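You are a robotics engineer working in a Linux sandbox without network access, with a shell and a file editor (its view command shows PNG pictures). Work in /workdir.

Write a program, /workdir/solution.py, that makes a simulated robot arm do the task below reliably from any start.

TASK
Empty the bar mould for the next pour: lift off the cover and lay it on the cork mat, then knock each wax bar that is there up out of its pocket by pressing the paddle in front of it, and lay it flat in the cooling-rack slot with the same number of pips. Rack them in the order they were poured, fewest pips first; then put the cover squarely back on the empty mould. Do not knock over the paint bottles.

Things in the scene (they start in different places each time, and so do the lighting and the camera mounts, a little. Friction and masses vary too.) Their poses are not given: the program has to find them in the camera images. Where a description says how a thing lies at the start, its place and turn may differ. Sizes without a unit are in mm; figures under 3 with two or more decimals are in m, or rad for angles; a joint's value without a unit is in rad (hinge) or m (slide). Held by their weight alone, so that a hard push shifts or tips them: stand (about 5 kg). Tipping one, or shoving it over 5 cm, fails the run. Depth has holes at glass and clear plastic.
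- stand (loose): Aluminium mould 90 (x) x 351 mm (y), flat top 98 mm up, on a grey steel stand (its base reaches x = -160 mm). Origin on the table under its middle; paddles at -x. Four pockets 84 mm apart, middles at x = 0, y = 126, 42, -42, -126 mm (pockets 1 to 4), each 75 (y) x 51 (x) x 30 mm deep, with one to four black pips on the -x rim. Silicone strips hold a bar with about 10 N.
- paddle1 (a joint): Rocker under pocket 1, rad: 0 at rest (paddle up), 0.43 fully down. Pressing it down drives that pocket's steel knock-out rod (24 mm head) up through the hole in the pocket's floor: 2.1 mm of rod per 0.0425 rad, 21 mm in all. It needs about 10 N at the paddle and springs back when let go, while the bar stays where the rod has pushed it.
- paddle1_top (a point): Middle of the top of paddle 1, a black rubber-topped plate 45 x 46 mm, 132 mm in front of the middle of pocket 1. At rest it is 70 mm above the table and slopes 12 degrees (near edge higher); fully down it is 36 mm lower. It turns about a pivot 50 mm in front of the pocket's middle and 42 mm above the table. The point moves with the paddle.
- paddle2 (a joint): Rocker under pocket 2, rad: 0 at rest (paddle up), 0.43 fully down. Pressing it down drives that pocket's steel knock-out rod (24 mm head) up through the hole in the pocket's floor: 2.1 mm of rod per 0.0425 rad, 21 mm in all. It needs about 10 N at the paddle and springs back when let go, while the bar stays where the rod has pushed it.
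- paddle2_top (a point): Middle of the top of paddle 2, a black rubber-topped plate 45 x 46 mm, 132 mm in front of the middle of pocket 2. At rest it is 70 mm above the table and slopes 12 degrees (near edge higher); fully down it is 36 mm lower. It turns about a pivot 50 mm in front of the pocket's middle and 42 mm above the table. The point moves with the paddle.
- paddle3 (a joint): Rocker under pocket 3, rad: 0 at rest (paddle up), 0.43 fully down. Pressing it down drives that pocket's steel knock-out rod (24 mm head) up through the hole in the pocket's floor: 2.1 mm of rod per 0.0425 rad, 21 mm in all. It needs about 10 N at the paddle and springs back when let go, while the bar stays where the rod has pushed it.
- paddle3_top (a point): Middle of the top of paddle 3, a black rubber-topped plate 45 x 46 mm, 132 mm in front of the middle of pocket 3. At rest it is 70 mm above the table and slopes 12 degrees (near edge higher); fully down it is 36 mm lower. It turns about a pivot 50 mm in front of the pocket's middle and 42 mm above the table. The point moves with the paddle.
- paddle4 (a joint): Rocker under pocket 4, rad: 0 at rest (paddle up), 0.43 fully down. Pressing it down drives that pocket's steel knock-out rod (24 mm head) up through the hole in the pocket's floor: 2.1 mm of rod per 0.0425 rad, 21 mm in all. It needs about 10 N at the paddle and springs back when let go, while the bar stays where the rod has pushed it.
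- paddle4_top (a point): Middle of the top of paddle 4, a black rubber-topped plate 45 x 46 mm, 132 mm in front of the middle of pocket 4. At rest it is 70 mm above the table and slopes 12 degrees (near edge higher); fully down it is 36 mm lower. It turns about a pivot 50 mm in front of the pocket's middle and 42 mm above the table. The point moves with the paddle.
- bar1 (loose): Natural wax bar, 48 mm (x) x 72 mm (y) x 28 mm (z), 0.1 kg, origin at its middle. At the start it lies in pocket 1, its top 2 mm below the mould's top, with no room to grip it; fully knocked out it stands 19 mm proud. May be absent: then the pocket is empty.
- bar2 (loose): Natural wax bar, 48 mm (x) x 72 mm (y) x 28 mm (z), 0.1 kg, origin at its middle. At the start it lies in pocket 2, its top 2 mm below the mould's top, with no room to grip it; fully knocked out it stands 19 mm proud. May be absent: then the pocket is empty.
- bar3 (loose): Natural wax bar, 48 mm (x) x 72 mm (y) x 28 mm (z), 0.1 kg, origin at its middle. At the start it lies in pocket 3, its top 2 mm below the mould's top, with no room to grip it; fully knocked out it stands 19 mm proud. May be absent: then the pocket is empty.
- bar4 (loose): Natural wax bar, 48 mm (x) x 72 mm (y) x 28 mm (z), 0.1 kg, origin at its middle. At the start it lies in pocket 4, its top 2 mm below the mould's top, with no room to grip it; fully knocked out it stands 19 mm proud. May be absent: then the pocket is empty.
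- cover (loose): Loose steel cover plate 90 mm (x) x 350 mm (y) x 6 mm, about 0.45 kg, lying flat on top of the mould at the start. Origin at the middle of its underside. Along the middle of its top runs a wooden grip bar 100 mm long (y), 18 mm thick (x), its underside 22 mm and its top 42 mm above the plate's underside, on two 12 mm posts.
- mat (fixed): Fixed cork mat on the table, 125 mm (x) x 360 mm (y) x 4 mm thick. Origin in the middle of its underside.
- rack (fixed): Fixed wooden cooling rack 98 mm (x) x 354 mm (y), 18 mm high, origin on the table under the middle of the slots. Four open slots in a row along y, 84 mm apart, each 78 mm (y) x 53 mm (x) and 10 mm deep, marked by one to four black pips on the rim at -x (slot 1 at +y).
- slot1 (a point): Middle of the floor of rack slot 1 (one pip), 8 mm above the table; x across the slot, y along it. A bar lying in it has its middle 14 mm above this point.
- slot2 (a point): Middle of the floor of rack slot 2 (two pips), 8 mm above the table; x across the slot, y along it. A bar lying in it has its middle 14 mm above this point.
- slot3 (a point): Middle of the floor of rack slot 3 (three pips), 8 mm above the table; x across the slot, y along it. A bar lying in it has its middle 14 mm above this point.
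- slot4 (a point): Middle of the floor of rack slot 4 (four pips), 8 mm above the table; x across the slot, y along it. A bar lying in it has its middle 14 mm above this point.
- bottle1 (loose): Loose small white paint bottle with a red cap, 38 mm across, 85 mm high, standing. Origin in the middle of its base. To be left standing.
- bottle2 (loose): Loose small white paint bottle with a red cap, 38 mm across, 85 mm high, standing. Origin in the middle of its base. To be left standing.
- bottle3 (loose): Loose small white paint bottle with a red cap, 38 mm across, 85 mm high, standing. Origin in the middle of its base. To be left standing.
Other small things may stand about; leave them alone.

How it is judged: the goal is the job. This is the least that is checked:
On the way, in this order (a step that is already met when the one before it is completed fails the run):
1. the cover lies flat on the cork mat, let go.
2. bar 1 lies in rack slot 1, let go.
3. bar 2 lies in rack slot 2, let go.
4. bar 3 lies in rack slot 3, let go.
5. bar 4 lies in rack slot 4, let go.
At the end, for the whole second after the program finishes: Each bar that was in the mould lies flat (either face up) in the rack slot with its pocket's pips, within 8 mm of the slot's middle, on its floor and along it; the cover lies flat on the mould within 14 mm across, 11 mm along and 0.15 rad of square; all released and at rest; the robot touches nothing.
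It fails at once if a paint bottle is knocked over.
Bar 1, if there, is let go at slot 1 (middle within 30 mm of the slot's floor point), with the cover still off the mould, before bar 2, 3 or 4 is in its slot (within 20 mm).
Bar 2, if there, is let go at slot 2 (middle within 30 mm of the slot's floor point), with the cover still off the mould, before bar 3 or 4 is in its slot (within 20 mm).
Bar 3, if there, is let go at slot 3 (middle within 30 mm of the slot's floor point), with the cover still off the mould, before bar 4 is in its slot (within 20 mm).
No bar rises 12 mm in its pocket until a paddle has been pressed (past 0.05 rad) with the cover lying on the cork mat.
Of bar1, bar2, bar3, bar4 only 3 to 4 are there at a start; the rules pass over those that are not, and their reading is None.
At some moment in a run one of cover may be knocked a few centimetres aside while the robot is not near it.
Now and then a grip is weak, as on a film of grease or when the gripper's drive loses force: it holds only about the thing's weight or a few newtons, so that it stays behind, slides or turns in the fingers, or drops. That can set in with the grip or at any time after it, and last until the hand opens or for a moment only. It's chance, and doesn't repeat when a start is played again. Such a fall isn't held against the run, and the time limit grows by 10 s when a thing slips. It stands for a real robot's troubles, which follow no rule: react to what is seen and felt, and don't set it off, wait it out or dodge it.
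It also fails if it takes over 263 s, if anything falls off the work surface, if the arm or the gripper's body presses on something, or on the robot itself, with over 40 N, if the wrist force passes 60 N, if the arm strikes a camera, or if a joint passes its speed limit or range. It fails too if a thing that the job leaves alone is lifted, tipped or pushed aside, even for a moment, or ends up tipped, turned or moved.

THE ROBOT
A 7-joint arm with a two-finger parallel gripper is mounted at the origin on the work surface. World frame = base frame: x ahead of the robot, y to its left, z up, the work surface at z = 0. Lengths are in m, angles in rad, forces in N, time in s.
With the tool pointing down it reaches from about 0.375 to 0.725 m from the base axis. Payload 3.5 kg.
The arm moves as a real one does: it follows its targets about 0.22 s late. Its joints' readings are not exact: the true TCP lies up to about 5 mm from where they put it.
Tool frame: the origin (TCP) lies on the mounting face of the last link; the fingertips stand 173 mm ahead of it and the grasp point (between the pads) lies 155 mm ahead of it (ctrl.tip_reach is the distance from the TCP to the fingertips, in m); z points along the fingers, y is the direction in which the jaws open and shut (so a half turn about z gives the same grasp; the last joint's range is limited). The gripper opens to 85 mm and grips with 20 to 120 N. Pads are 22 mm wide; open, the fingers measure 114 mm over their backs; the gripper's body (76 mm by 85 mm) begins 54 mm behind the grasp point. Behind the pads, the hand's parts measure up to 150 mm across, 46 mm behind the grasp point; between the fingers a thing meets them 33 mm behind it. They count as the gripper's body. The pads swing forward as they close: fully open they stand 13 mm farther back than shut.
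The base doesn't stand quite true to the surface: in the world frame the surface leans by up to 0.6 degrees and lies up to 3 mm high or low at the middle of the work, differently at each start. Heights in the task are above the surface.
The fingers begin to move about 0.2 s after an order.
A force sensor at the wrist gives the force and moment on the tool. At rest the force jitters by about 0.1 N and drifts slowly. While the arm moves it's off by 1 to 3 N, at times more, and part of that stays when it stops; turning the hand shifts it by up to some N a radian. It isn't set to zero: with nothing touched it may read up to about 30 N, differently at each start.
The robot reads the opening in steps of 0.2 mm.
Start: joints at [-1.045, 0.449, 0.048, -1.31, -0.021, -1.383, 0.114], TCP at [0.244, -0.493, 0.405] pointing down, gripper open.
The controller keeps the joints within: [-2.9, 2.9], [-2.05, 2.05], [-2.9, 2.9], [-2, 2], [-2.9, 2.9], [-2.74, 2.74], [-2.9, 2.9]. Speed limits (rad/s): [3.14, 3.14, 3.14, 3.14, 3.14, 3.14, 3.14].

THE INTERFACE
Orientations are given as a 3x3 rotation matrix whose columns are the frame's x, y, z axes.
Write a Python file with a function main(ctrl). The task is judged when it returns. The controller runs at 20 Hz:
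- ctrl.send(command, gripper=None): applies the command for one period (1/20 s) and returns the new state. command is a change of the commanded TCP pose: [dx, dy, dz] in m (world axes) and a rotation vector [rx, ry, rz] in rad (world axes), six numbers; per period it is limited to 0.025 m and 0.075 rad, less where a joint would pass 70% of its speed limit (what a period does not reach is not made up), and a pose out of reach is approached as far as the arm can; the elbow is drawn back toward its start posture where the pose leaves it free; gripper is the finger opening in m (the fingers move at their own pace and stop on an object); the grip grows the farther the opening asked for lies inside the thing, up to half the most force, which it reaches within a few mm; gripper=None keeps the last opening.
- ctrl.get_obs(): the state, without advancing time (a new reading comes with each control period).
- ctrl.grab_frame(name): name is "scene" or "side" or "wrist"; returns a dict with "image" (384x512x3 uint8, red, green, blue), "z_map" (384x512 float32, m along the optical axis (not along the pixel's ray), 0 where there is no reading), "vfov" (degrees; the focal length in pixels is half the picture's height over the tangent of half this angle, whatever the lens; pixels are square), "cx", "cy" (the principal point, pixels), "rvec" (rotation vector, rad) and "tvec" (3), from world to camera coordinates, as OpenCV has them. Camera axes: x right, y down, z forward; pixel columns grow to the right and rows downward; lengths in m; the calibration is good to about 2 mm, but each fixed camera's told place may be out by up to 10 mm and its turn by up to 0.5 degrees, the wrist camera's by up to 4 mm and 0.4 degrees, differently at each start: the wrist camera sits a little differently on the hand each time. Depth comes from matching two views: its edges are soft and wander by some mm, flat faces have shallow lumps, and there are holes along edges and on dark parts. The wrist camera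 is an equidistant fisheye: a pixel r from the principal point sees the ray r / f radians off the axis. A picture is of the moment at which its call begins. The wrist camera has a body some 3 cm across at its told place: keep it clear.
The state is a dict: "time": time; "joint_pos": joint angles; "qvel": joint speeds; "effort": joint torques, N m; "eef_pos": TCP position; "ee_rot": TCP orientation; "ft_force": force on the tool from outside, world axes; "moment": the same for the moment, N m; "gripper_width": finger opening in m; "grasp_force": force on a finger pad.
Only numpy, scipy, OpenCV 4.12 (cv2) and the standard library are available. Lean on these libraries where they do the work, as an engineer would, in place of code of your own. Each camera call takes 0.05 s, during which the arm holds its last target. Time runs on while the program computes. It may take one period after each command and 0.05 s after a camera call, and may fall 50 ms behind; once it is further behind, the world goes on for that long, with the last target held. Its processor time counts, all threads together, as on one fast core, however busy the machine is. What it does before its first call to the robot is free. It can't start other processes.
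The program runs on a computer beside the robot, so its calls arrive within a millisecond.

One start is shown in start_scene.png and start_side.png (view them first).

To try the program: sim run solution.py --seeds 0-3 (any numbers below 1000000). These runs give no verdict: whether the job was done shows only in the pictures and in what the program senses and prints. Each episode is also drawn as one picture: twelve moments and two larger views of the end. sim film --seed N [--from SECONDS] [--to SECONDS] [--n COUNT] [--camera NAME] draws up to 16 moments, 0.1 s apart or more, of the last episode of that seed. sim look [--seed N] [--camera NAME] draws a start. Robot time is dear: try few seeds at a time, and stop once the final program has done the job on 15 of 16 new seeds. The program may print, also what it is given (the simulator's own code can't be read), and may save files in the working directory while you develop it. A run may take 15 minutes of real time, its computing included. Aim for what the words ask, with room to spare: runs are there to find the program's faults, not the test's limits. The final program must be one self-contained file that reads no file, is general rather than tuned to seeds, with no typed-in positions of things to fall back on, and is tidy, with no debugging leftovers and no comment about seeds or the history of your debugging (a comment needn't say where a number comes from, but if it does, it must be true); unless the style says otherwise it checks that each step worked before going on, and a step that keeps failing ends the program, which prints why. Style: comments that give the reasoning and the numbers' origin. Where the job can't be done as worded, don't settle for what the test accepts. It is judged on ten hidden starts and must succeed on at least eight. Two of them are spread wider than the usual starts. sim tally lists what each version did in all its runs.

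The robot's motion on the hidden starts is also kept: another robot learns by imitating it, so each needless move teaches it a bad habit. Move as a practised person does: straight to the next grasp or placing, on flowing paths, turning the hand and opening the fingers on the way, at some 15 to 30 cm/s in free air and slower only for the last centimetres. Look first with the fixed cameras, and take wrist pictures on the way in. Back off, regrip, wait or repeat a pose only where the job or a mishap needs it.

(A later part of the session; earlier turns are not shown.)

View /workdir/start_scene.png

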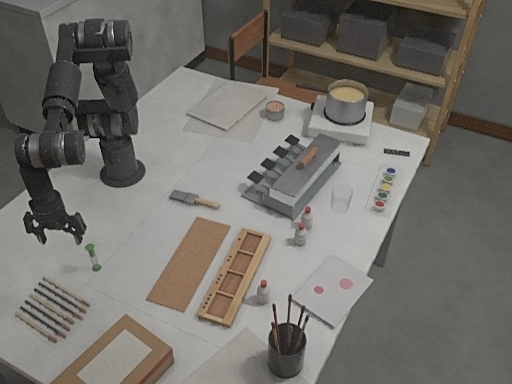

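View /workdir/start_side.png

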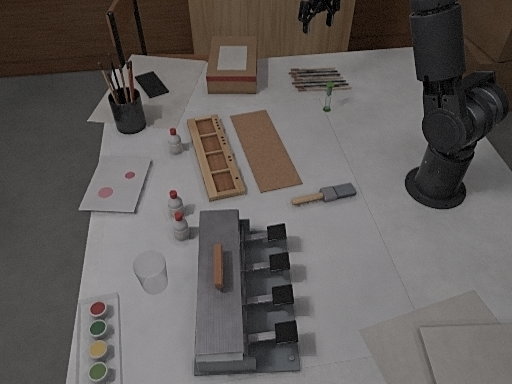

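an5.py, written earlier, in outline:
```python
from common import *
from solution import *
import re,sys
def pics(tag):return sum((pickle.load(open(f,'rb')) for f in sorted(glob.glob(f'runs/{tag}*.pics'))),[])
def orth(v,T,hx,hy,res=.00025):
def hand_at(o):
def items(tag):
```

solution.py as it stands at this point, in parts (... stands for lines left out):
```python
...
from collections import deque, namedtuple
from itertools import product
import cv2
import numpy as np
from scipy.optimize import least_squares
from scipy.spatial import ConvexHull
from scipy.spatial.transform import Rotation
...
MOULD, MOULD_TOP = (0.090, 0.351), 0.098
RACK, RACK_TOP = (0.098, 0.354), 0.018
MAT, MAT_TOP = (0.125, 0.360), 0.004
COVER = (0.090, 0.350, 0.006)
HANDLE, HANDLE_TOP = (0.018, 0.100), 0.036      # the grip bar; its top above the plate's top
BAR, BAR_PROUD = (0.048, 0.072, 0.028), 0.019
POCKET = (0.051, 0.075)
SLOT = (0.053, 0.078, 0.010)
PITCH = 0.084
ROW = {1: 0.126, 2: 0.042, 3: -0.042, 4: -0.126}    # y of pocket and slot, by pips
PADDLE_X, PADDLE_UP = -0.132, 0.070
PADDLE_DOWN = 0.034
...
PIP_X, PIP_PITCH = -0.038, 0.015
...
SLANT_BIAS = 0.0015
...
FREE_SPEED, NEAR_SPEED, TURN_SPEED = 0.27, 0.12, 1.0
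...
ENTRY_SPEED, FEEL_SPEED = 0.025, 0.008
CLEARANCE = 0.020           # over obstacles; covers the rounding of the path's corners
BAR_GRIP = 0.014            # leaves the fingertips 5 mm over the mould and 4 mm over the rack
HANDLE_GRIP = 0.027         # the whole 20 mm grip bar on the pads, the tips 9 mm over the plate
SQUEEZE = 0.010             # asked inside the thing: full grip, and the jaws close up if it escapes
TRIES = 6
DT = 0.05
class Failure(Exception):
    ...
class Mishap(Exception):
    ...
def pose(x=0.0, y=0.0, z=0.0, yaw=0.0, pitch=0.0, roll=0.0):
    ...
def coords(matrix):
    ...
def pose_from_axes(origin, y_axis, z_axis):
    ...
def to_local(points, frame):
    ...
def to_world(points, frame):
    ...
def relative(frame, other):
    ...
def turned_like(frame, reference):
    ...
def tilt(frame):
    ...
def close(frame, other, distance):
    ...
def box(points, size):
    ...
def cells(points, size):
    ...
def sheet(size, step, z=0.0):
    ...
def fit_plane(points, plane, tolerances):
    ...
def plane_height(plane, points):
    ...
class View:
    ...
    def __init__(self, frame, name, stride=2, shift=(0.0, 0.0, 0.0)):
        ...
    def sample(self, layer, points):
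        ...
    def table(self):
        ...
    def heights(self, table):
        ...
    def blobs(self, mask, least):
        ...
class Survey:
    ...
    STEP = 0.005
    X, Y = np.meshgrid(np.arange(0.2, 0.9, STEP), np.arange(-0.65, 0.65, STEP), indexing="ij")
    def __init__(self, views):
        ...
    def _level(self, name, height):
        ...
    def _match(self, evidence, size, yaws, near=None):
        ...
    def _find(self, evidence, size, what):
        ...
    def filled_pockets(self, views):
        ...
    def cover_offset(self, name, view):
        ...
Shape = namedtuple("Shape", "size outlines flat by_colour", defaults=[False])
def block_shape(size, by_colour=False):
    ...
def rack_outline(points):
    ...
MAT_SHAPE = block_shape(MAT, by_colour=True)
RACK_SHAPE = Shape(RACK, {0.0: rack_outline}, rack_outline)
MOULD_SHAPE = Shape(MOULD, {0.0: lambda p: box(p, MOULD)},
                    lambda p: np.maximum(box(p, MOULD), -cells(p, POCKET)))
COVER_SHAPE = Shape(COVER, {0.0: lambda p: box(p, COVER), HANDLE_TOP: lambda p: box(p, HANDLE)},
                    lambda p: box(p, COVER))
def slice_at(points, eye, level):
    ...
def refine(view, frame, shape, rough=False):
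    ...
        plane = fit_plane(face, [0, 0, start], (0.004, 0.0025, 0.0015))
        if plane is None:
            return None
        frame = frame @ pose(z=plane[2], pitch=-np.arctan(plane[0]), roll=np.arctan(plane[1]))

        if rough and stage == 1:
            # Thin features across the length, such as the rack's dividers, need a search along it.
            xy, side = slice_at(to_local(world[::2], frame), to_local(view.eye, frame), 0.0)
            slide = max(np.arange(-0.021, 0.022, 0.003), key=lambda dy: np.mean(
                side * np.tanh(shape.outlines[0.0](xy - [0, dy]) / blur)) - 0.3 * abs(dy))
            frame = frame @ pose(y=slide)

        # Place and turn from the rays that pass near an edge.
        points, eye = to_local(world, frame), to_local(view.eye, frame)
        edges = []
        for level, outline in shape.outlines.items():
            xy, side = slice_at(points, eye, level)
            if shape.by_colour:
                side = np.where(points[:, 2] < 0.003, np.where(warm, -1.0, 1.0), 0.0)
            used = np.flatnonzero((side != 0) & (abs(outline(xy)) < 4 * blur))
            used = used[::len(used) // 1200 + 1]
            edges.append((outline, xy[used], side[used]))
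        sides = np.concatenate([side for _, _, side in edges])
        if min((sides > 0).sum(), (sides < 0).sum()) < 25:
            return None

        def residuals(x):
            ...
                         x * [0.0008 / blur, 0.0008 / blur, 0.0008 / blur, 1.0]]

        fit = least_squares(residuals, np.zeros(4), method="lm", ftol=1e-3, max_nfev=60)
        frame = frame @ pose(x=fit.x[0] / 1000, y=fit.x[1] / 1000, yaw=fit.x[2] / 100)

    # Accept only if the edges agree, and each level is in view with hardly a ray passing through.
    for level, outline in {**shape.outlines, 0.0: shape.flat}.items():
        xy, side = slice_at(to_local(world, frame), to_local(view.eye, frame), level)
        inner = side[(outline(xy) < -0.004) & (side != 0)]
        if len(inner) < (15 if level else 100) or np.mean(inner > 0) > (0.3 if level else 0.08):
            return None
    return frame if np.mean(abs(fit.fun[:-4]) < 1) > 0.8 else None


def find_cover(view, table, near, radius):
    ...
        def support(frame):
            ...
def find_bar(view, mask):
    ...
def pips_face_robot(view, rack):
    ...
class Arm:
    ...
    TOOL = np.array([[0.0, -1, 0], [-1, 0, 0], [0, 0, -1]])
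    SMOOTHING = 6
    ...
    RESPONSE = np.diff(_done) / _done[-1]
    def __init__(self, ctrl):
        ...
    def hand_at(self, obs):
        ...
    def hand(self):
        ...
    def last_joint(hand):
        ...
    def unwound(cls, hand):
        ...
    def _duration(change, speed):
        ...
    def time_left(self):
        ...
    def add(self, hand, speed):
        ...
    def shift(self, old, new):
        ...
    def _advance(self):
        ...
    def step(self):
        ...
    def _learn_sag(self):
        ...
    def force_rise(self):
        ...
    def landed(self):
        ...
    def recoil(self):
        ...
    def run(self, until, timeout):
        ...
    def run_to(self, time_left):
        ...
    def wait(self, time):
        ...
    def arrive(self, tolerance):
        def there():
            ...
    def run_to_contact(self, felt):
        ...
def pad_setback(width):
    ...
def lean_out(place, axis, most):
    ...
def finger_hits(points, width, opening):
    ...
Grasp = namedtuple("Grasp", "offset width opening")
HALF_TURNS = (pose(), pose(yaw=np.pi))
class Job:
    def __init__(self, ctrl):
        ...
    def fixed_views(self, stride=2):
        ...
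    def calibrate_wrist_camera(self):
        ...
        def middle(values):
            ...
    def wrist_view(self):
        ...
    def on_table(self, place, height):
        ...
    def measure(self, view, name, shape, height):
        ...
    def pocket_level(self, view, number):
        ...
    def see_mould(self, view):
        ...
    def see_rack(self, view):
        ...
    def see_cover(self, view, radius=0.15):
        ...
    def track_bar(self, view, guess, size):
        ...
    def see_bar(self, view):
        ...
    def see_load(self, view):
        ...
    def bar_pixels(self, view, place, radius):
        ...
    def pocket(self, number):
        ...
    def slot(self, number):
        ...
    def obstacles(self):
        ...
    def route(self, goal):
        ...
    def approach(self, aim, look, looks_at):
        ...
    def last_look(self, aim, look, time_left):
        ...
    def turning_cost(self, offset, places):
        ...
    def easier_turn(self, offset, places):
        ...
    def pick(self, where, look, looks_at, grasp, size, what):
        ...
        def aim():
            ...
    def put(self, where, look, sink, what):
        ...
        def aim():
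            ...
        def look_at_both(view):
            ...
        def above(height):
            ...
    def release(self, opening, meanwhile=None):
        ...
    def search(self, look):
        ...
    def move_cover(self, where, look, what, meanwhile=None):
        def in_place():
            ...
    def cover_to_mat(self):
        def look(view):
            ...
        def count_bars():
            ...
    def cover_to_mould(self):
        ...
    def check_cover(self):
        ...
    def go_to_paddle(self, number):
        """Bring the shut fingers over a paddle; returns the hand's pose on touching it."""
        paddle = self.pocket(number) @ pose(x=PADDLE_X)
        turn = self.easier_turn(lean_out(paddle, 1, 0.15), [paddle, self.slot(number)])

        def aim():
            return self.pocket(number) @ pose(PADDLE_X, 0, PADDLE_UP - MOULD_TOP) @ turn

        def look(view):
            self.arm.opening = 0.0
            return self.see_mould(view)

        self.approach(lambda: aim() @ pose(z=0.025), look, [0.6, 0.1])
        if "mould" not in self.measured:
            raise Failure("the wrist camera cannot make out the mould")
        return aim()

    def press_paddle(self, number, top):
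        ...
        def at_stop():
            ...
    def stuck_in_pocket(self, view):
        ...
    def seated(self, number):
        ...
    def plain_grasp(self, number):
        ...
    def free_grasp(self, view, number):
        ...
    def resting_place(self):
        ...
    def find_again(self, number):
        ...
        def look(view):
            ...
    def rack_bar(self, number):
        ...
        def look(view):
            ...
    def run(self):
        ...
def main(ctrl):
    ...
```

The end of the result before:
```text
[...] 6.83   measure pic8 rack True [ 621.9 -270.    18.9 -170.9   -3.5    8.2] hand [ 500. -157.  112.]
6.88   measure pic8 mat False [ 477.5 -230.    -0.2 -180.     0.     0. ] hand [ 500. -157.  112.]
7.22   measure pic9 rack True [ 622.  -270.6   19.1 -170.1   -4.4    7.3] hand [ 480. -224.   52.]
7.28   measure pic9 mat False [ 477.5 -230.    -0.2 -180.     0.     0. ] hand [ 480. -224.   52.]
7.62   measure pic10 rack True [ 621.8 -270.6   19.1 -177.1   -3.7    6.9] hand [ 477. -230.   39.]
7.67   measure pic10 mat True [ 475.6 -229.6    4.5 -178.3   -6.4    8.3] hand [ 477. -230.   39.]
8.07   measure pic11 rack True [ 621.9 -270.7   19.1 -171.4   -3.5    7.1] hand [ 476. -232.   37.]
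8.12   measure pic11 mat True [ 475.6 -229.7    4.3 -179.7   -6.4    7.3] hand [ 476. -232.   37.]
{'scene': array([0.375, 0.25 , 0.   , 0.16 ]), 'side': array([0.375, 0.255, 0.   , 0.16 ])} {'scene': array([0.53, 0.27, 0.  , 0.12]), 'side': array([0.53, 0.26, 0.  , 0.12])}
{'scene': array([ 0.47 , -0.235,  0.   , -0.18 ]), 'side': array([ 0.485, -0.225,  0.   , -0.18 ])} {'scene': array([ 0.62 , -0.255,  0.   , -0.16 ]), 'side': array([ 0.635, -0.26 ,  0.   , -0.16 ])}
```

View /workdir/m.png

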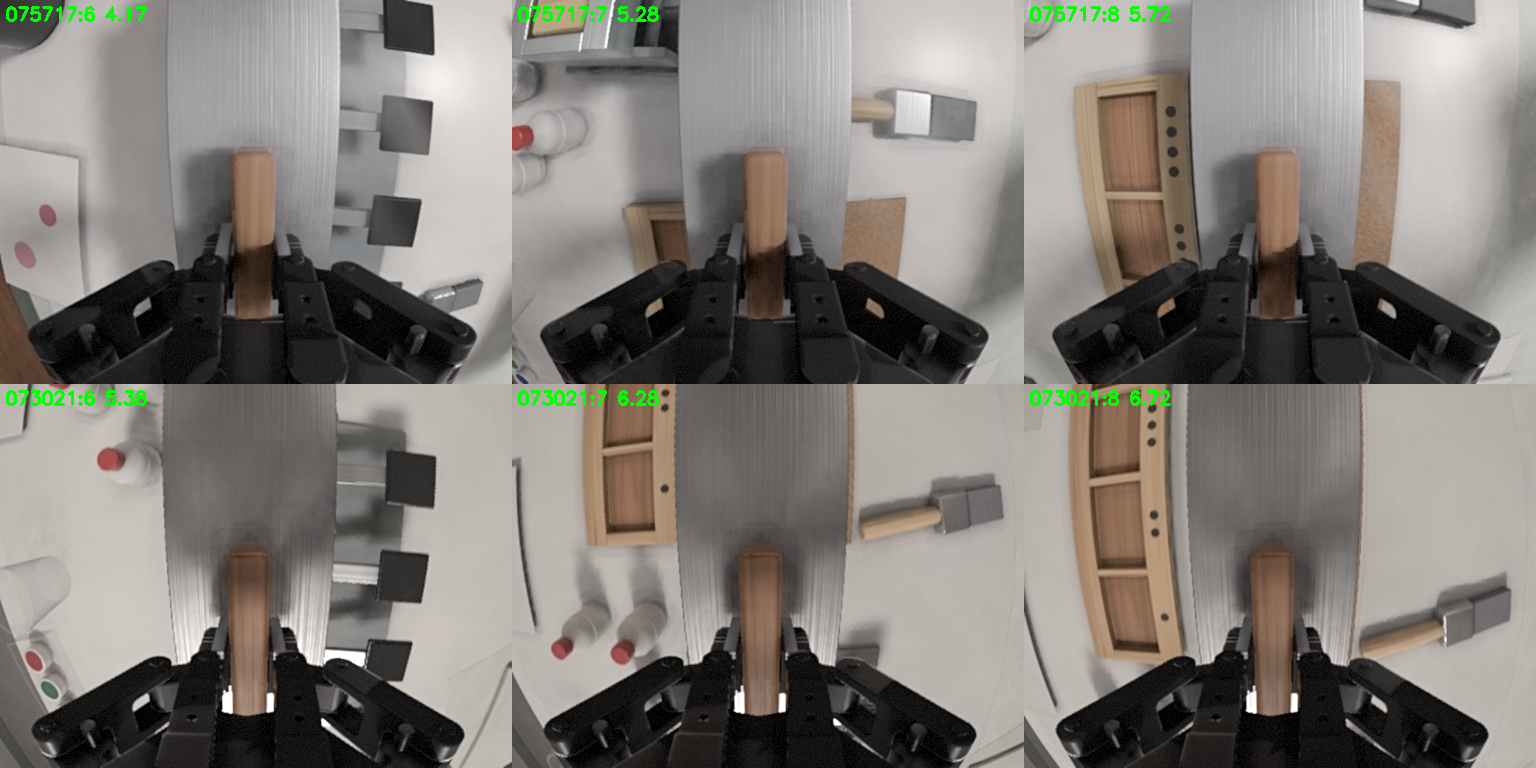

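```bash
cd /workdir; python3 - <<'E'
s=open('solution.py').read()
def rep(a,b):
    global s
    assert s.count(a)==1,a
    s=s.replace(a,b)
rep('''> 0.11

    for stage''','''> 0.11

    def rays(level):
        points = to_local(world, frame)
        xy, side = slice_at(points, to_local(view.eye, frame), level)
        if shape.by_colour:
            side = np.where(side == 0, 0.0, np.where(warm, -1.0, 1.0))
        return xy, side

    for stage''')
rep("xy, side = slice_at(to_local(world[::2], frame), to_local(view.eye, frame), 0.0)","xy, side = (values[::2] for values in rays(0.0))")
rep('''        points, eye = to_local(world, frame), to_local(view.eye, frame)
''','')
rep('''            xy, side = slice_at(points, eye, level)
            if shape.by_colour:
                side = np.where(points[:, 2] < 0.003, np.where(warm, -1.0, 1.0), 0.0)
''','''            xy, side = rays(level)
''')
rep("        xy, side = slice_at(to_local(world, frame), to_local(view.eye, frame), level)\n        inner","        xy, side = rays(level)\n        inner")
rep('''        return aim()

    def press''','''        self.arm.add(aim() @ pose(z=0.006), NEAR_SPEED)
        self.arm.run_to(0.05)
        return aim()

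    def press''')
open('solution.py','w').write(s)
E
python3 - <<'E'
from an5 import *
rng=np.random.default_rng(0)
for tag in('075717','073021','075655','075703','075708','072910','072915'):
    I=list(items(tag));M=[T for n,i,v,T in I if n=='mat'];c=[(i,v) for n,i,v,T in I if n=='load' and i<12]
    for i,v in c:
        R=[refine(v,M[0]@pose(*rng.uniform(-.008,.008,2)),MAT_SHAPE,True) for k in range(6)];R=[coords(r)[:4]*1000 for r in R if r is not None]
        if R:print(tag,i,len(R),np.mean(R,0).round(1),np.std(R,0).round(1))
E
awk 'length>110' solution.py; python3 -m pyflakes solution.py; sed -n '/^class Arm/,$p' solution.py
```

```text
075717 7 6 [376.3 247.8   6.7 141. ] [0.5 0.1 0.1 3.2]
075717 8 6 [371.4 257.    6.6 157.9] [0.8 0.7 0.2 6.8]
073021 9 3 [ 471.8 -224.5   13.1 -173.2] [0.6 1.1 2.  1.3]
073021 10 6 [ 476.  -225.8    3.5 -178.3] [0.7 4.2 0.  1.2]
073021 11 6 [ 474.3 -233.6    4.  -178.7] [0.5 4.5 1.3 1.2]
075655 7 6 [404.9 283.6   6.2 -53. ] [0.3 0.1 0.1 2.7]
075655 8 6 [404.9 284.7   5.8 -58.1] [0.3 0.1 0.2 3.1]
075655 9 1 [400.9 290.6   9.1 -57.1] [0. 0. 0. 0.]
075703 8 6 [ 376.7 -235.9    9.5  114. ] [0.1 0.  0.  1. ]
075703 9 6 [ 376.5 -237.9    9.9  116. ] [0.2 2.  0.  1. ]
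075703 10 5 [ 374.  -235.9   12.2  118.5] [0.5 2.5 0.8 1.5]
075708 7 6 [345.4 285.5  -1.   10. ] [0.1 0.  0.1 2. ]
075708 8 6 [345.  285.7  -0.8   4. ] [0.1 0.1 0.1 1.3]
075708 9 1 [340.7 277.9   3.2   2.9] [0. 0. 0. 0.]
072910 7 6 [ 409.7  314.2    6.  -137.3] [0.5 0.1 0.2 3.8]
072910 8 6 [ 408.9  314.5    5.9 -139.5] [0.3 0.2 0.1 2.9]
072910 9 1 [ 405.3  320.4   11.4 -144.9] [0. 0. 0. 0.]
072915 7 6 [ 417.9 -264.7    8.5  -39.2] [0.3 0.2 0.1 3. ]
072915 8 6 [ 417.7 -263.1   10.7  -37.6] [0.2 3.3 0.5 1.2]
072915 9 5 [ 415.3 -261.2   10.8  -36.2] [0.6 4.9 1.1 0.7]
class Arm:
    """Runs a lead point along waypoints and commands its moving average, which rounds the corners.

    Waypoints may be replaced or shifted at any moment without a jerk.
    """

    # Tool axes in the hand's frame.
    TOOL = np.array([[0.0, -1, 0], [-1, 0, 0], [0, 0, -1]])
    SMOOTHING = 6
    # Share of a step command carried out after each period: a 0.1 s delay, then two lags of
    # 0.10 s and 0.04 s, as fitted to logged moves.
    _t = np.maximum(np.arange(17) * DT - 0.1, 0)
    _done = 1 - (0.10 * np.exp(-_t / 0.10) - 0.04 * np.exp(-_t / 0.04)) / 0.06
    RESPONSE = np.diff(_done) / _done[-1]

    def __init__(self, ctrl):
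        self.ctrl = ctrl
        self.obs = ctrl.get_obs()
        self.sent = self.obs["eef_pos"].copy(), self.obs["ee_rot"].copy()
        self.lead = self.unwound(self.hand)
        self.trail = deque([self.lead] * self.SMOOTHING, self.SMOOTHING)
        self.commands = deque([self.lead] * len(self.RESPONSE), len(self.RESPONSE))
        self.forces = deque([self.obs["ft_force"]] * 9, 9)
        self.path = []              # (coords, speed) still to be visited
        self.sag = np.zeros(6)      # how far the arm settles from what it is told
        self.feeling = False        # contact is expected
        self.touching = False       # contact is made, so the arm's misses are not its own
        self.opening = None
        self.held_width = None

    def hand_at(self, obs):
        matrix = np.eye(4)
        matrix[:3, :3] = obs["ee_rot"] @ self.TOOL
        matrix[:3, 3] = obs["eef_pos"] + obs["ee_rot"][:, 2] * self.ctrl.tip_reach
        return matrix

    @property
    def hand(self):
        return self.hand_at(self.obs)

    @staticmethod
    def last_joint(hand):
        """Joint 7 for a hand pose: 1.7 rad + bearing - yaw, as logged with the tool down."""
        angle = 1.7 + np.arctan2(hand[1, 3], hand[0, 3]) - np.arctan2(hand[1, 0], hand[0, 0])
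        return (angle + np.pi) % (2 * np.pi) - np.pi

    @classmethod
    def unwound(cls, hand):
        """Coordinates whose yaw can be interpolated without winding joint 7 through its stop."""
        numbers = coords(hand)
        numbers[3] = 1.7 + np.arctan2(numbers[1], numbers[0]) - cls.last_joint(hand)
        return numbers

    @staticmethod
    def _duration(change, speed):
        return max(np.linalg.norm(change[:3]) / speed, np.linalg.norm(change[3:]) / TURN_SPEED)

    def time_left(self):
        """Until the lead point arrives; the hand is some 0.37 s behind it."""
        starts = [self.lead] + [point for point, _ in self.path]
        return sum(self._duration(b - a, speed) for a, (b, speed) in zip(starts, self.path))

    def add(self, hand, speed):
        self.path.append((self.unwound(hand), speed))

    def shift(self, old, new):
        change = coords(new) - coords(old)
        change[3] = (change[3] + np.pi) % (2 * np.pi) - np.pi
        self.lead = self.lead + change
        self.path = [(point + change, speed) for point, speed in self.path]

    def _advance(self):
        time = DT
        while self.path and time > 0:
            point, speed = self.path[0]
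            needed = self._duration(point - self.lead, speed)
            if needed <= time:
                self.lead = self.path.pop(0)[0]
            else:
                self.lead = self.lead + (point - self.lead) * time / needed
            time -= needed
        self.trail.appendleft(self.lead)

    def step(self):
        """One control period, making up for one that a picture took."""
        missed = round((self.ctrl.get_obs()["time"] - self.obs["time"]) / DT)
        self.commands.extendleft([self.commands[0]] * missed)
        for _ in range(1 + min(missed, 1)):
            self._advance()
        self.commands.appendleft(np.mean(self.trail, axis=0) - self.sag)

        hand = pose(*self.commands[0])
        turn = hand[:3, :3] @ self.TOOL
        move = hand[:3, 3] - turn[:, 2] * self.ctrl.tip_reach - self.sent[0]
        spin = Rotation.from_matrix(turn @ self.sent[1].T).as_rotvec()
        move *= 0.0245 / max(np.linalg.norm(move), 0.0245)      # the controller's limits per period
        spin *= 0.074 / max(np.linalg.norm(spin), 0.074)
        self.obs = self.ctrl.send(np.r_[move, spin], self.opening)
        self.sent = self.sent[0] + move, Rotation.from_rotvec(spin).as_matrix() @ self.sent[1]
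        self.forces.appendleft(self.obs["ft_force"])

        if not self.touching:
            self._learn_sag()
        if self.held_width and self.obs["gripper_width"] < self.held_width - 0.004:
            self.held_width = None
            self.path = []
            raise Mishap("it slipped out of the fingers")
        if not (self.feeling or self.touching) and np.linalg.norm(self.force_rise()) > 25:
            self.recoil()
            self.forces.extend([self.obs["ft_force"]] * 9)
            raise Mishap("the hand met something")

    def _learn_sag(self):
        """Track the 2 to 3 mm by which friction makes the arm miss: as much as a slot's play.

        The reading is compared with the modelled response to what was sent, so the arm's lag
        does not enter the loop and the gain can be high.
        """
        expected = self.RESPONSE @ np.array(self.commands)
        change = coords(self.hand) - expected - self.sag
        change[3] = (change[3] + np.pi) % (2 * np.pi) - np.pi
        lag = abs(self.commands[0] - expected) * [1, 1, 1, 0.2, 0.2, 0.2]
        # The model is trusted little at speed, unless the miss is too large to be its fault.
        gain = np.array([0.4, 0.4, 0.08, 0.08, 0.08, 0.08])
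        gain /= 1 + (lag / 0.005) ** 2 + (np.linalg.norm(lag) / 0.025) ** 2
        if np.linalg.norm(change[:3]) > 0.006 + 0.25 * np.linalg.norm(lag):
            gain = np.maximum(gain, 0.08)
        self.sag += gain * change

    def force_rise(self):
        """Change of wrist force over the last 0.3 s, which is free of the sensor's offset."""
        return self.forces[0] - np.median(list(self.forces)[4:], axis=0)

    def landed(self):
        """The sensor is off by up to 3 N in motion; more than that upwards is contact."""
        return self.force_rise()[2] > 4

    def recoil(self):
        """Stop at once: the target runs ahead of the hand, so it is pulled back to the hand."""
        self.path = []
        self.lead = self.lead.copy()
        self.lead[:3] = self.hand[:3, 3] + [0, 0, 0.001]
        self.trail.extend([self.lead] * self.SMOOTHING)

    def run(self, until, timeout):
        """Step until the condition holds; False if the time runs out first."""
        deadline = self.obs["time"] + timeout
        while not until():
            if self.obs["time"] >= deadline:
                return False
            self.step()
        return True

    def run_to(self, time_left):
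        self.run(lambda: self.time_left() <= time_left, self.time_left() + 2)

    def wait(self, time):
        self.run(lambda: False, time - DT / 2)

    def arrive(self, tolerance):
        def there():
            return not self.path and np.linalg.norm(self.hand[:3, 3] - self.lead[:3]) < tolerance
        return self.run(there, self.time_left() + 1.2)

    def run_to_contact(self, felt):
        """Follow the path down until contact is felt, or to its end."""
        self.feeling = True
        try:
            if self.run(felt, self.time_left() + 0.3):
                self.recoil()
        finally:
            self.feeling = False
        self.touching = True


def pad_setback(width):
    """The pads swing back as they open: 13 mm at 85 mm, on a roughly square law."""
    return 0.013 * (width / 0.085) ** 2


def lean_out(place, axis, most):
    """A lean of the hand about one of the place's axes that keeps the wrist far enough out.

    Low down, the elbow meets its stop 0.41 m from the base; the wrist is about 0.27 m up the hand.
    """
    radius = np.linalg.norm(place[:2, 3])
    outwards = np.cross(place[:3, axis], [0, 0, 1])[:2] @ place[:2, 3] / radius
    angle = max(0.42 - radius, 0) * outwards / (0.27 * max(outwards ** 2, 0.1))
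    return pose(**{("roll", "pitch")[axis]: np.clip(angle, -most, most)})


def finger_hits(points, width, opening):
    """How many points, in the hand's frame, lie where the open hand or its camera would be."""
    x, y, z = abs(points[:, 0]), points[:, 1], points[:, 2]
    # The fingers are 14.5 mm thick at most, thinner at the tips; the pads are 22 mm wide.
    back = opening / 2 + np.where(z < 0.02, 0.010, 0.016)
    fingers = (x > width / 2) & (x < back) & (abs(y) < 0.013) & (z > pad_setback(width) - 0.001)
    body = (x < 0.078) & (abs(y) < 0.041) & (z > 0.058)
    camera = (x < 0.025) & (abs(y + 0.070) < 0.025) & (z > 0.115)
    return np.sum(fingers | body | camera)


# ---------------------------------------------------------------- the job

# The hand's pose in the thing's frame, the thing's width there, and the opening to come in with.
Grasp = namedtuple("Grasp", "offset width opening")
HALF_TURNS = (pose(), pose(yaw=np.pi))


class Job:
    def __init__(self, ctrl):
        self.ctrl = ctrl
        self.arm = Arm(ctrl)
        self.survey = Survey(self.fixed_views(stride=1))
        self.camera_error = self.calibrate_wrist_camera()
        self.table = np.mean(list(self.survey.tables.values()), axis=0)
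        self.mould = self.on_table(self.survey.mould, MOULD_TOP)
        self.rack = self.on_table(self.survey.rack, RACK_TOP)
        self.mat = self.on_table(self.survey.mat, MAT_TOP)
        self.cover = self.mould @ pose(z=COVER[2])
        self.measured = set()       # what the wrist camera has seen of table, mould, rack and mat
        self.rack_as_described = None
        self.waiting, self.started, self.racked = set(ROW), set(), set()    # bars, by pips
        self.bar, self.bar_size = None, BAR         # the bar in work, while it is out of the hand
        self.load, self.load_size = None, None      # what is carried, in the hand's frame
        self.over_pick = self.arm.hand              # the hand's pose just above the latest grasp

    # ---- looking

    def fixed_views(self, stride=2):
        return {name: View(self.ctrl.grab_frame(name), name, stride) for name in ("scene", "side")}

    def calibrate_wrist_camera(self):
        """The camera's mounting error in tool axes, from where it sees the open pads."""
        obs = self.ctrl.get_obs()
        view = View(self.ctrl.grab_frame("wrist"), "wrist", stride=1)
        x, y, z = ((view.points - obs["eef_pos"]) @ obs["ee_rot"]).T
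        half = obs["gripper_width"] / 2

        def middle(values):
            return np.median(values) if len(values) >= 5 else 0.0

        # The pads' inner faces lie either side of y = 0. Their flank towards the camera reads
        # x = 9.5 mm and their rear ledge z = 122.5 mm, on average over many mountings.
        pads = (z > 0.130) & (z < 0.155)
        dy = np.mean([middle(y[pads & (abs(x) < 0.005) & (abs(y - at) < 0.006)] - at)
                      for at in (-half, half)])
        backing = abs(abs(y - dy) - half - 0.003) < 0.002
        dx = middle(x[pads & backing & (x > 0.004)] - 0.0095)
        dz = middle(z[backing & (abs(x - dx) < 0.007) & (abs(z - 0.1225) < 0.006)] - 0.1225)
        return np.array([dx, dy, dz])

    def wrist_view(self):
        """A wrist picture, carrying the hand's pose at that moment."""
        obs = self.ctrl.get_obs()
        view = View(self.ctrl.grab_frame("wrist"), "wrist", shift=-obs["ee_rot"] @ self.camera_error)
        view.hand = self.arm.hand_at(obs)
        return view

    def on_table(self, place, height):
        x, y, _, yaw = place[:4]
        return pose(x, y, plane_height(self.table, np.array([x, y])) + height, yaw)

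    def measure(self, view, name, shape, height):
        """Update the mould, rack or mat from a wrist picture."""
        guess, found = getattr(self, name), None
        if name in self.measured:
            found = refine(view, guess, shape)
        else:
            guess = self.on_table(coords(guess), height)
        if found is None:
            found = refine(view, guess, shape, rough=True)
        # All three lie flat, on a surface that leans 0.01 rad at most: more is a poor glimpse.
        if found is None or tilt(found) > 0.03:
            return False
        setattr(self, name, found)
        self.measured.add(name)
        return True

    def pocket_level(self, view, number):
        """Height of what is in a pocket, from the mould's top; None if it is out of sight."""
        spots = to_world(sheet((0.020, 0.040), 0.005) + [0, ROW[number], 0], self.mould)
        sight = view.eye - spots.mean(axis=0)
        if np.hypot(*sight[:2]) > 1.5 * sight[2]:
            return None     # too flat an angle: the pocket's far wall would pass for a bar
        level = view.sample(np.where(view.valid, view.grid[..., 2], np.nan), spots) - spots[:, 2]
        clear = level < BAR_PROUD + 0.006
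        return np.median(level[clear]) if clear.mean() > 0.6 else None

    def see_mould(self, view):
        if not self.measure(view, "mould", MOULD_SHAPE, MOULD_TOP):
            return False
        for number in set(ROW) - self.started:
            level = self.pocket_level(view, number)
            if level is not None:
                (self.waiting.add if level > -0.007 else self.waiting.discard)(number)
        return True

    def see_rack(self, view):
        seen = self.measure(view, "rack", RACK_SHAPE, RACK_TOP)
        if seen and self.rack_as_described is None:
            self.rack_as_described = pips_face_robot(view, self.rack)
        return seen

    def see_cover(self, view, radius=0.15):
        """The cover may have been knocked aside at any time, so it is always sought afresh."""
        if "table" not in self.measured:
            self.table = view.table()
            self.measured.add("table")
< truncated lines 330-530 >
...r up and the slow part starts sooner.
        hover, slow_from = (sink + 0.038, sink + 0.010) if sink else (0.025, 0.004)
        self.approach(lambda: above(hover), look_at_both, looks_at)
        for _ in range(3):
            arm.add(above(slow_from), 0.07)
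            slow = arm.time_left()
            arm.add(aim(), ENTRY_SPEED)
            arm.add(above(-0.005), FEEL_SPEED)
            if self.last_look(aim, look_at_both, arm.time_left() - slow):
                break
            self.approach(lambda: above(hover), look_at_both, [0.0])
        else:
            arm.add(above(-0.005), ENTRY_SPEED)

        for retries in (2, 1, 0):
            arm.run_to_contact(arm.landed)
            short = arm.hand[2, 3] - aim()[2, 3]
            if short < 0.006 or not retries:
                return
            print(f"touched {short * 1000:.0f} mm too high on the {what}; aiming again")
            look_at_both(self.wrist_view())
            arm.add(pose(z=0.003) @ pose(*arm.lead), 0.05)
            arm.add(above(short + 0.004), 0.05)
            arm.run_to(0)
            arm.touching = False
            arm.wait(0.3)
            arm.add(aim(), ENTRY_SPEED)
            arm.add(above(-0.005), FEEL_SPEED)

    def release(self, opening, meanwhile=None):
        """Open the fingers, start upwards and return a picture of what was left behind."""
        arm = self.arm
        width, arm.held_width, arm.opening = arm.obs["gripper_width"], None, opening
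        arm.path = []
        arm.step()
        if meanwhile:
            meanwhile()
        arm.run(lambda: arm.obs["gripper_width"] > width + 0.001, 0.6)
        arm.touching = False
        self.load = self.load_size = None
        arm.add(pose(*arm.lead) @ pose(z=0.04), 0.15)
        arm.run_to(0.1)
        return self.wrist_view()

    def search(self, look):
        """After a mishap: let go, rise, and look round the spot until look() finds the thing."""
        arm = self.arm
        arm.path, arm.touching = [], False
        # The camera looks past the fingers on the hand's -y side, hence the first offset.
        spot = pose(*arm.hand[:2, 3], 0.19, arm.lead[3])
        vantages = [spot @ pose(x, y) for x, y in ((0, 0.03), (0, 0.15), (-0.1, 0), (0.1, 0), (0, -0.1))]
        for vantage in vantages:
            radius = np.linalg.norm(vantage[:2, 3])
            vantage[:2, 3] *= np.clip(radius, 0.40, 0.70) / radius      # within the arm's reach
        if close(arm.hand, self.over_pick, 0.045):
            vantages.insert(0, self.over_pick)      # most likely it has just stayed behind

        if arm.held_width:
            arm.add(pose(z=-0.15) @ pose(*arm.lead), ENTRY_SPEED)
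            arm.run_to_contact(arm.landed)
            arm.path, arm.touching = [], False
        width = arm.obs["gripper_width"]
        arm.held_width, arm.opening = None, min(max(width + 0.02, 0.068), 0.085)
        self.load = self.load_size = None
        if arm.obs["grasp_force"] > 0.5:
            arm.run(lambda: arm.obs["gripper_width"] > width + 0.003, 0.6)
        for vantage in vantages:
            self.route(vantage)
            arm.arrive(0.015)
            arm.run(lambda: arm.obs["gripper_width"] > 0.045, 0.5)      # out of the picture's middle
            view = self.wrist_view()
            if look(view):
                return view
        return None

    # ---- the cover

    def move_cover(self, where, look, what, meanwhile=None):
        def in_place():
            x, y, z, yaw = coords(relative(where(), turned_like(self.cover, where())))[:4]
            # A little over half of what the mould allows; the rest is for the measuring error.
            return abs(x) < 0.008 and abs(y) < 0.007 and abs(z) < 0.004 and abs(yaw) < 0.05

        for _ in range(TRIES):
            # Ahead of the bars, choose a turn of the hand that will serve for them as well.
            places = [self.cover, where()]
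            places += [self.slot(n) for n in self.waiting]
            places += [self.pocket(n) @ pose(x=PADDLE_X) for n in self.waiting]
            inner = min(places[:2], key=lambda place: np.linalg.norm(place[:2, 3]))
            offset = pose(z=HANDLE_TOP - HANDLE_GRIP) @ lean_out(turned_like(inner, self.cover), 0, 0.4)
            grasp = Grasp(self.easier_turn(offset, places), HANDLE[0], 0.055)
            try:
                self.pick(lambda: self.cover, self.see_cover, [0.6, 0.1], grasp, COVER, "cover")
                self.put(where, look, 0.0, what)
                self.cover = self.arm.hand @ self.load
                if self.see_cover(self.release(grasp.opening, meanwhile)) and in_place():
                    return
                print(f"the cover does not lie squarely on the {what}")
            except Mishap as mishap:
                print(f"cover: {mishap}")
                if self.load is not None:
                    self.cover = self.arm.hand @ self.load
            if self.search(lambda view: self.see_cover(view, radius=0.3)) is None:
                raise Failure("the cover's grip bar is nowhere to be seen")
            if in_place():
                return
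        raise Failure(f"could not lay the cover on the {what}")

    def cover_to_mat(self):
        def look(view):
            if self.see_rack(view) and "mat" not in self.measured:
                # The cover may hide the mat. The fixed cameras are out by as much there as
                # they are at the rack beside it.
                error = coords(self.rack) - coords(self.on_table(self.survey.rack, RACK_TOP))
                self.mat = self.on_table(self.survey.mat, MAT_TOP)
                self.mat[:3, 3] += error[:3]
            self.arm.step()
            self.measure(view, "mat", MAT_SHAPE, MAT_TOP)
            return bool(self.measured & {"mat", "rack"})

        def count_bars():
            self.waiting = set(self.survey.filled_pockets(self.fixed_views()))

        self.move_cover(lambda: self.mat @ pose(z=COVER[2]), look, "mat", count_bars)

    def cover_to_mould(self):
        # The cover hides most of the mould, which was measured while the bars were knocked out.
        self.move_cover(lambda: self.mould @ pose(z=COVER[2]), lambda view: True, "mould")

    def check_cover(self):
        """Ask the fixed camera on the mat's side, which the arm does not block, where the cover is.

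        Returns whether it has been knocked aside, by more than that camera could be out.
        """
        name = min(self.survey.eyes, key=lambda n: abs(self.survey.eyes[n][1] - self.mat[1, 3]))
        offset = self.survey.cover_offset(name, View(self.ctrl.grab_frame(name), name))
        if offset is None or np.linalg.norm(offset) < 0.025:
            return False
        self.cover = self.cover.copy()
        self.cover[:2, 3] = self.mat[:2, 3] + offset
        return True

    # ---- the bars

    def go_to_paddle(self, number):
        """Bring the shut fingers over a paddle; returns the hand's pose on touching it."""
        paddle = self.pocket(number) @ pose(x=PADDLE_X)
        turn = self.easier_turn(lean_out(paddle, 1, 0.15), [paddle, self.slot(number)])

        def aim():
            return self.pocket(number) @ pose(PADDLE_X, 0, PADDLE_UP - MOULD_TOP) @ turn

        def look(view):
            self.arm.opening = 0.0
            return self.see_mould(view)

        self.approach(lambda: aim() @ pose(z=0.025), look, [0.6, 0.1])
        if "mould" not in self.measured:
            raise Failure("the wrist camera cannot make out the mould")
        self.arm.add(aim() @ pose(z=0.006), NEAR_SPEED)
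        self.arm.run_to(0.05)
        return aim()

    def press_paddle(self, number, top):
        arm = self.arm
        # The paddle's middle swings 4 mm outwards on its way down.
        bottom = top.copy()
        bottom[:3, 3] += self.mould[:3, :3] @ [-0.004, 0, PADDLE_DOWN - PADDLE_UP]
        arm.add(top, NEAR_SPEED)
        arm.add(bottom @ pose(z=0.005), 0.08)
        arm.add(bottom @ pose(z=-0.002), ENTRY_SPEED)
        free = np.median(arm.forces, axis=0)[2]
        arm.touching = True

        def at_stop():
            # The paddle takes about 10 N all the way; its stop shows as a sudden rise on top of that.
            low = arm.hand[2, 3] < bottom[2, 3] + 0.006
            return arm.obs["ft_force"][2] - free > 24 or low and arm.landed()

        arm.run_to_contact(at_stop)
        arm.add(top, 0.2)
        arm.run_to(0)
        arm.touching = False
        self.bar, self.bar_size = self.pocket(number) @ pose(z=BAR_PROUD), BAR

    def stuck_in_pocket(self, view):
        """The pocket, if any, in which the bar in work lies too deep to be gripped."""
        for number in set(ROW) - self.waiting:
            level = self.pocket_level(view, number)
            if level is not None and -0.007 < level < BAR_GRIP:
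                return number
        return None

    def seated(self, number):
        error = relative(self.slot(number), self.bar)
        return (self.bar_size == BAR and np.linalg.norm(error[:2, 3]) < 0.006
                and error[2, 3] < 0.003 and tilt(error) < 0.06)

    def plain_grasp(self, number):
        offset = pose(z=-BAR_GRIP - pad_setback(BAR[0]))
        return Grasp(self.easier_turn(offset, [self.bar, self.slot(number)]), BAR[0], 0.068)

    def free_grasp(self, view, number):
        """The least obstructed grasp of a fallen bar, and whether it can go straight to the slot.

        That takes a bar lying flat, held across. Any other is held by its top face's longer side.
        """
        size = self.bar_size
        # The hand is in its own picture, with a fringe of stray depths round it.
        in_hand = to_local(view.grid, view.hand)
        own = view.valid & (box(in_hand, (0.16, 0.10)) < 0) & (in_hand[..., 2] > -0.004)
        own = cv2.dilate(own.astype(np.uint8), np.ones((7, 7), np.uint8)) > 0
        points = to_local(view.grid[view.valid & ~own], self.bar)
        points = points[(np.linalg.norm(points, axis=1) < 0.2)
                        & ((box(points, size) > 0.004) | (points[:, 2] > 0.004))]
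        options = []
        for direct in (True, False) if size == BAR else (False,):
            width, length = size[:2] if direct else size[1::-1]
            target = self.slot(number) if direct else self.resting_place()
            for slide, depth, spare, turn in product(
                    (0, -0.5, 0.5, -1, 1), (BAR_GRIP, 0.009), (0.020, 0.010), HALF_TURNS):
                offset = pose(yaw=0 if direct else np.pi / 2) @ turn
                offset = offset @ pose(y=slide * (length / 2 - 0.012), z=-depth - pad_setback(width))
                grasp = Grasp(offset, width, min(width + spare, 0.085))
                # A few hits are stray points at edges; a real obstacle gives dozens.
                cost = max(finger_hits(to_local(points, offset), *grasp[1:]) - 3, 0)
                cost += 12 * (not direct) + 3 * abs(slide) + 3 * (depth < BAR_GRIP) + (spare < 0.02)
                options.append((cost + self.turning_cost(offset, [self.bar, target]), grasp, direct))
        cost, grasp, direct = min(options, key=lambda option: option[0])
        if cost > 40:
            raise Failure(f"bar {number} has fallen where the fingers cannot get at it")
        return grasp, direct

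    def resting_place(self):
        """Where a badly lying bar is put down for a new grip: on the outer end of the cover.

        A bar on edge is leant 0.75 rad, past its tipping angle (0.53 at most), and falls flat.
        """
        width, _, height = self.bar_size
        cover = turned_like(self.cover, self.mat)
        end = max((cover @ pose(y=y) for y in (-0.12, 0.12)), key=lambda e: np.hypot(*e[:2, 3]))
        if self.bar_size == BAR:
            return end @ pose(z=height)
        return end @ pose(x=-height / 2, pitch=0.75) @ pose(x=-width / 2, z=height)

    def find_again(self, number):
        """Find the bar after a mishap and get it ready; returns as free_grasp(), None if seated."""
        def look(view):
            self.bar, size = find_bar(view, self.bar_pixels(view, view.hand, 0.45))
            self.bar_size = size or BAR
            return size or self.stuck_in_pocket(view)

        view = self.search(look)
        if view is None:
            raise Failure(f"bar {number} is nowhere to be seen")
        if pocket := self.stuck_in_pocket(view):
            self.press_paddle(pocket, self.go_to_paddle(pocket))
            return self.plain_grasp(number), True
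        return None if self.seated(number) else self.free_grasp(view, number)

    def rack_bar(self, number):
        """Take the knocked-up bar to its slot."""
        def look(view):
            if self.stuck_in_pocket(view):
                raise Mishap("it is not far enough out of the pocket")
            return self.see_bar(view)

        plan = self.plain_grasp(number), True
        for _ in range(TRIES):
            grasp, direct = plan
            try:
                self.pick(lambda: self.bar, look, [0.1], grasp, self.bar_size, "bar")
                self.bar = None
                if direct:
                    self.put(lambda: self.slot(number), self.see_rack, SLOT[2], "rack")
                    self.bar = self.arm.hand @ self.load
                    # After the last bar the hand goes straight on to wherever the cover now is.
                    view = self.release(0.060, None if self.waiting else self.check_cover)
                    if self.see_bar(view) and self.seated(number):
                        return
                    print(f"bar {number} is not seated")
                else:
                    self.put(self.resting_place, self.see_cover, 0.0, "cover")
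                    self.release(grasp.opening)
            except Mishap as mishap:
                print(f"bar {number}: {mishap}")
            plan = self.find_again(number)
            if plan is None:
                return
        raise Failure(f"could not rack bar {number}")

    def run(self):
        self.cover_to_mat()
        relaid = False
        while self.waiting:
            number = min(self.waiting)
            top = self.go_to_paddle(number)
            if number != min(self.waiting, default=None):
                continue        # the wrist camera has corrected the count
            if not (self.started or relaid) and self.check_cover():
                print("the cover has been knocked aside; laying it on the mat again")
                relaid = True
                self.cover_to_mat()
                continue
            self.press_paddle(number, top)
            self.waiting.remove(number)
            self.started.add(number)
            self.rack_bar(number)
            self.racked.add(number)
            self.bar = None
        self.cover_to_mould()
        self.arm.arrive(0.003)


def main(ctrl):
    try:
        Job(ctrl).run()
        print("done: the bars are racked and the cover is back on the mould")
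    except (Failure, Mishap) as reason:
        print(f"stopped: {reason}")
```

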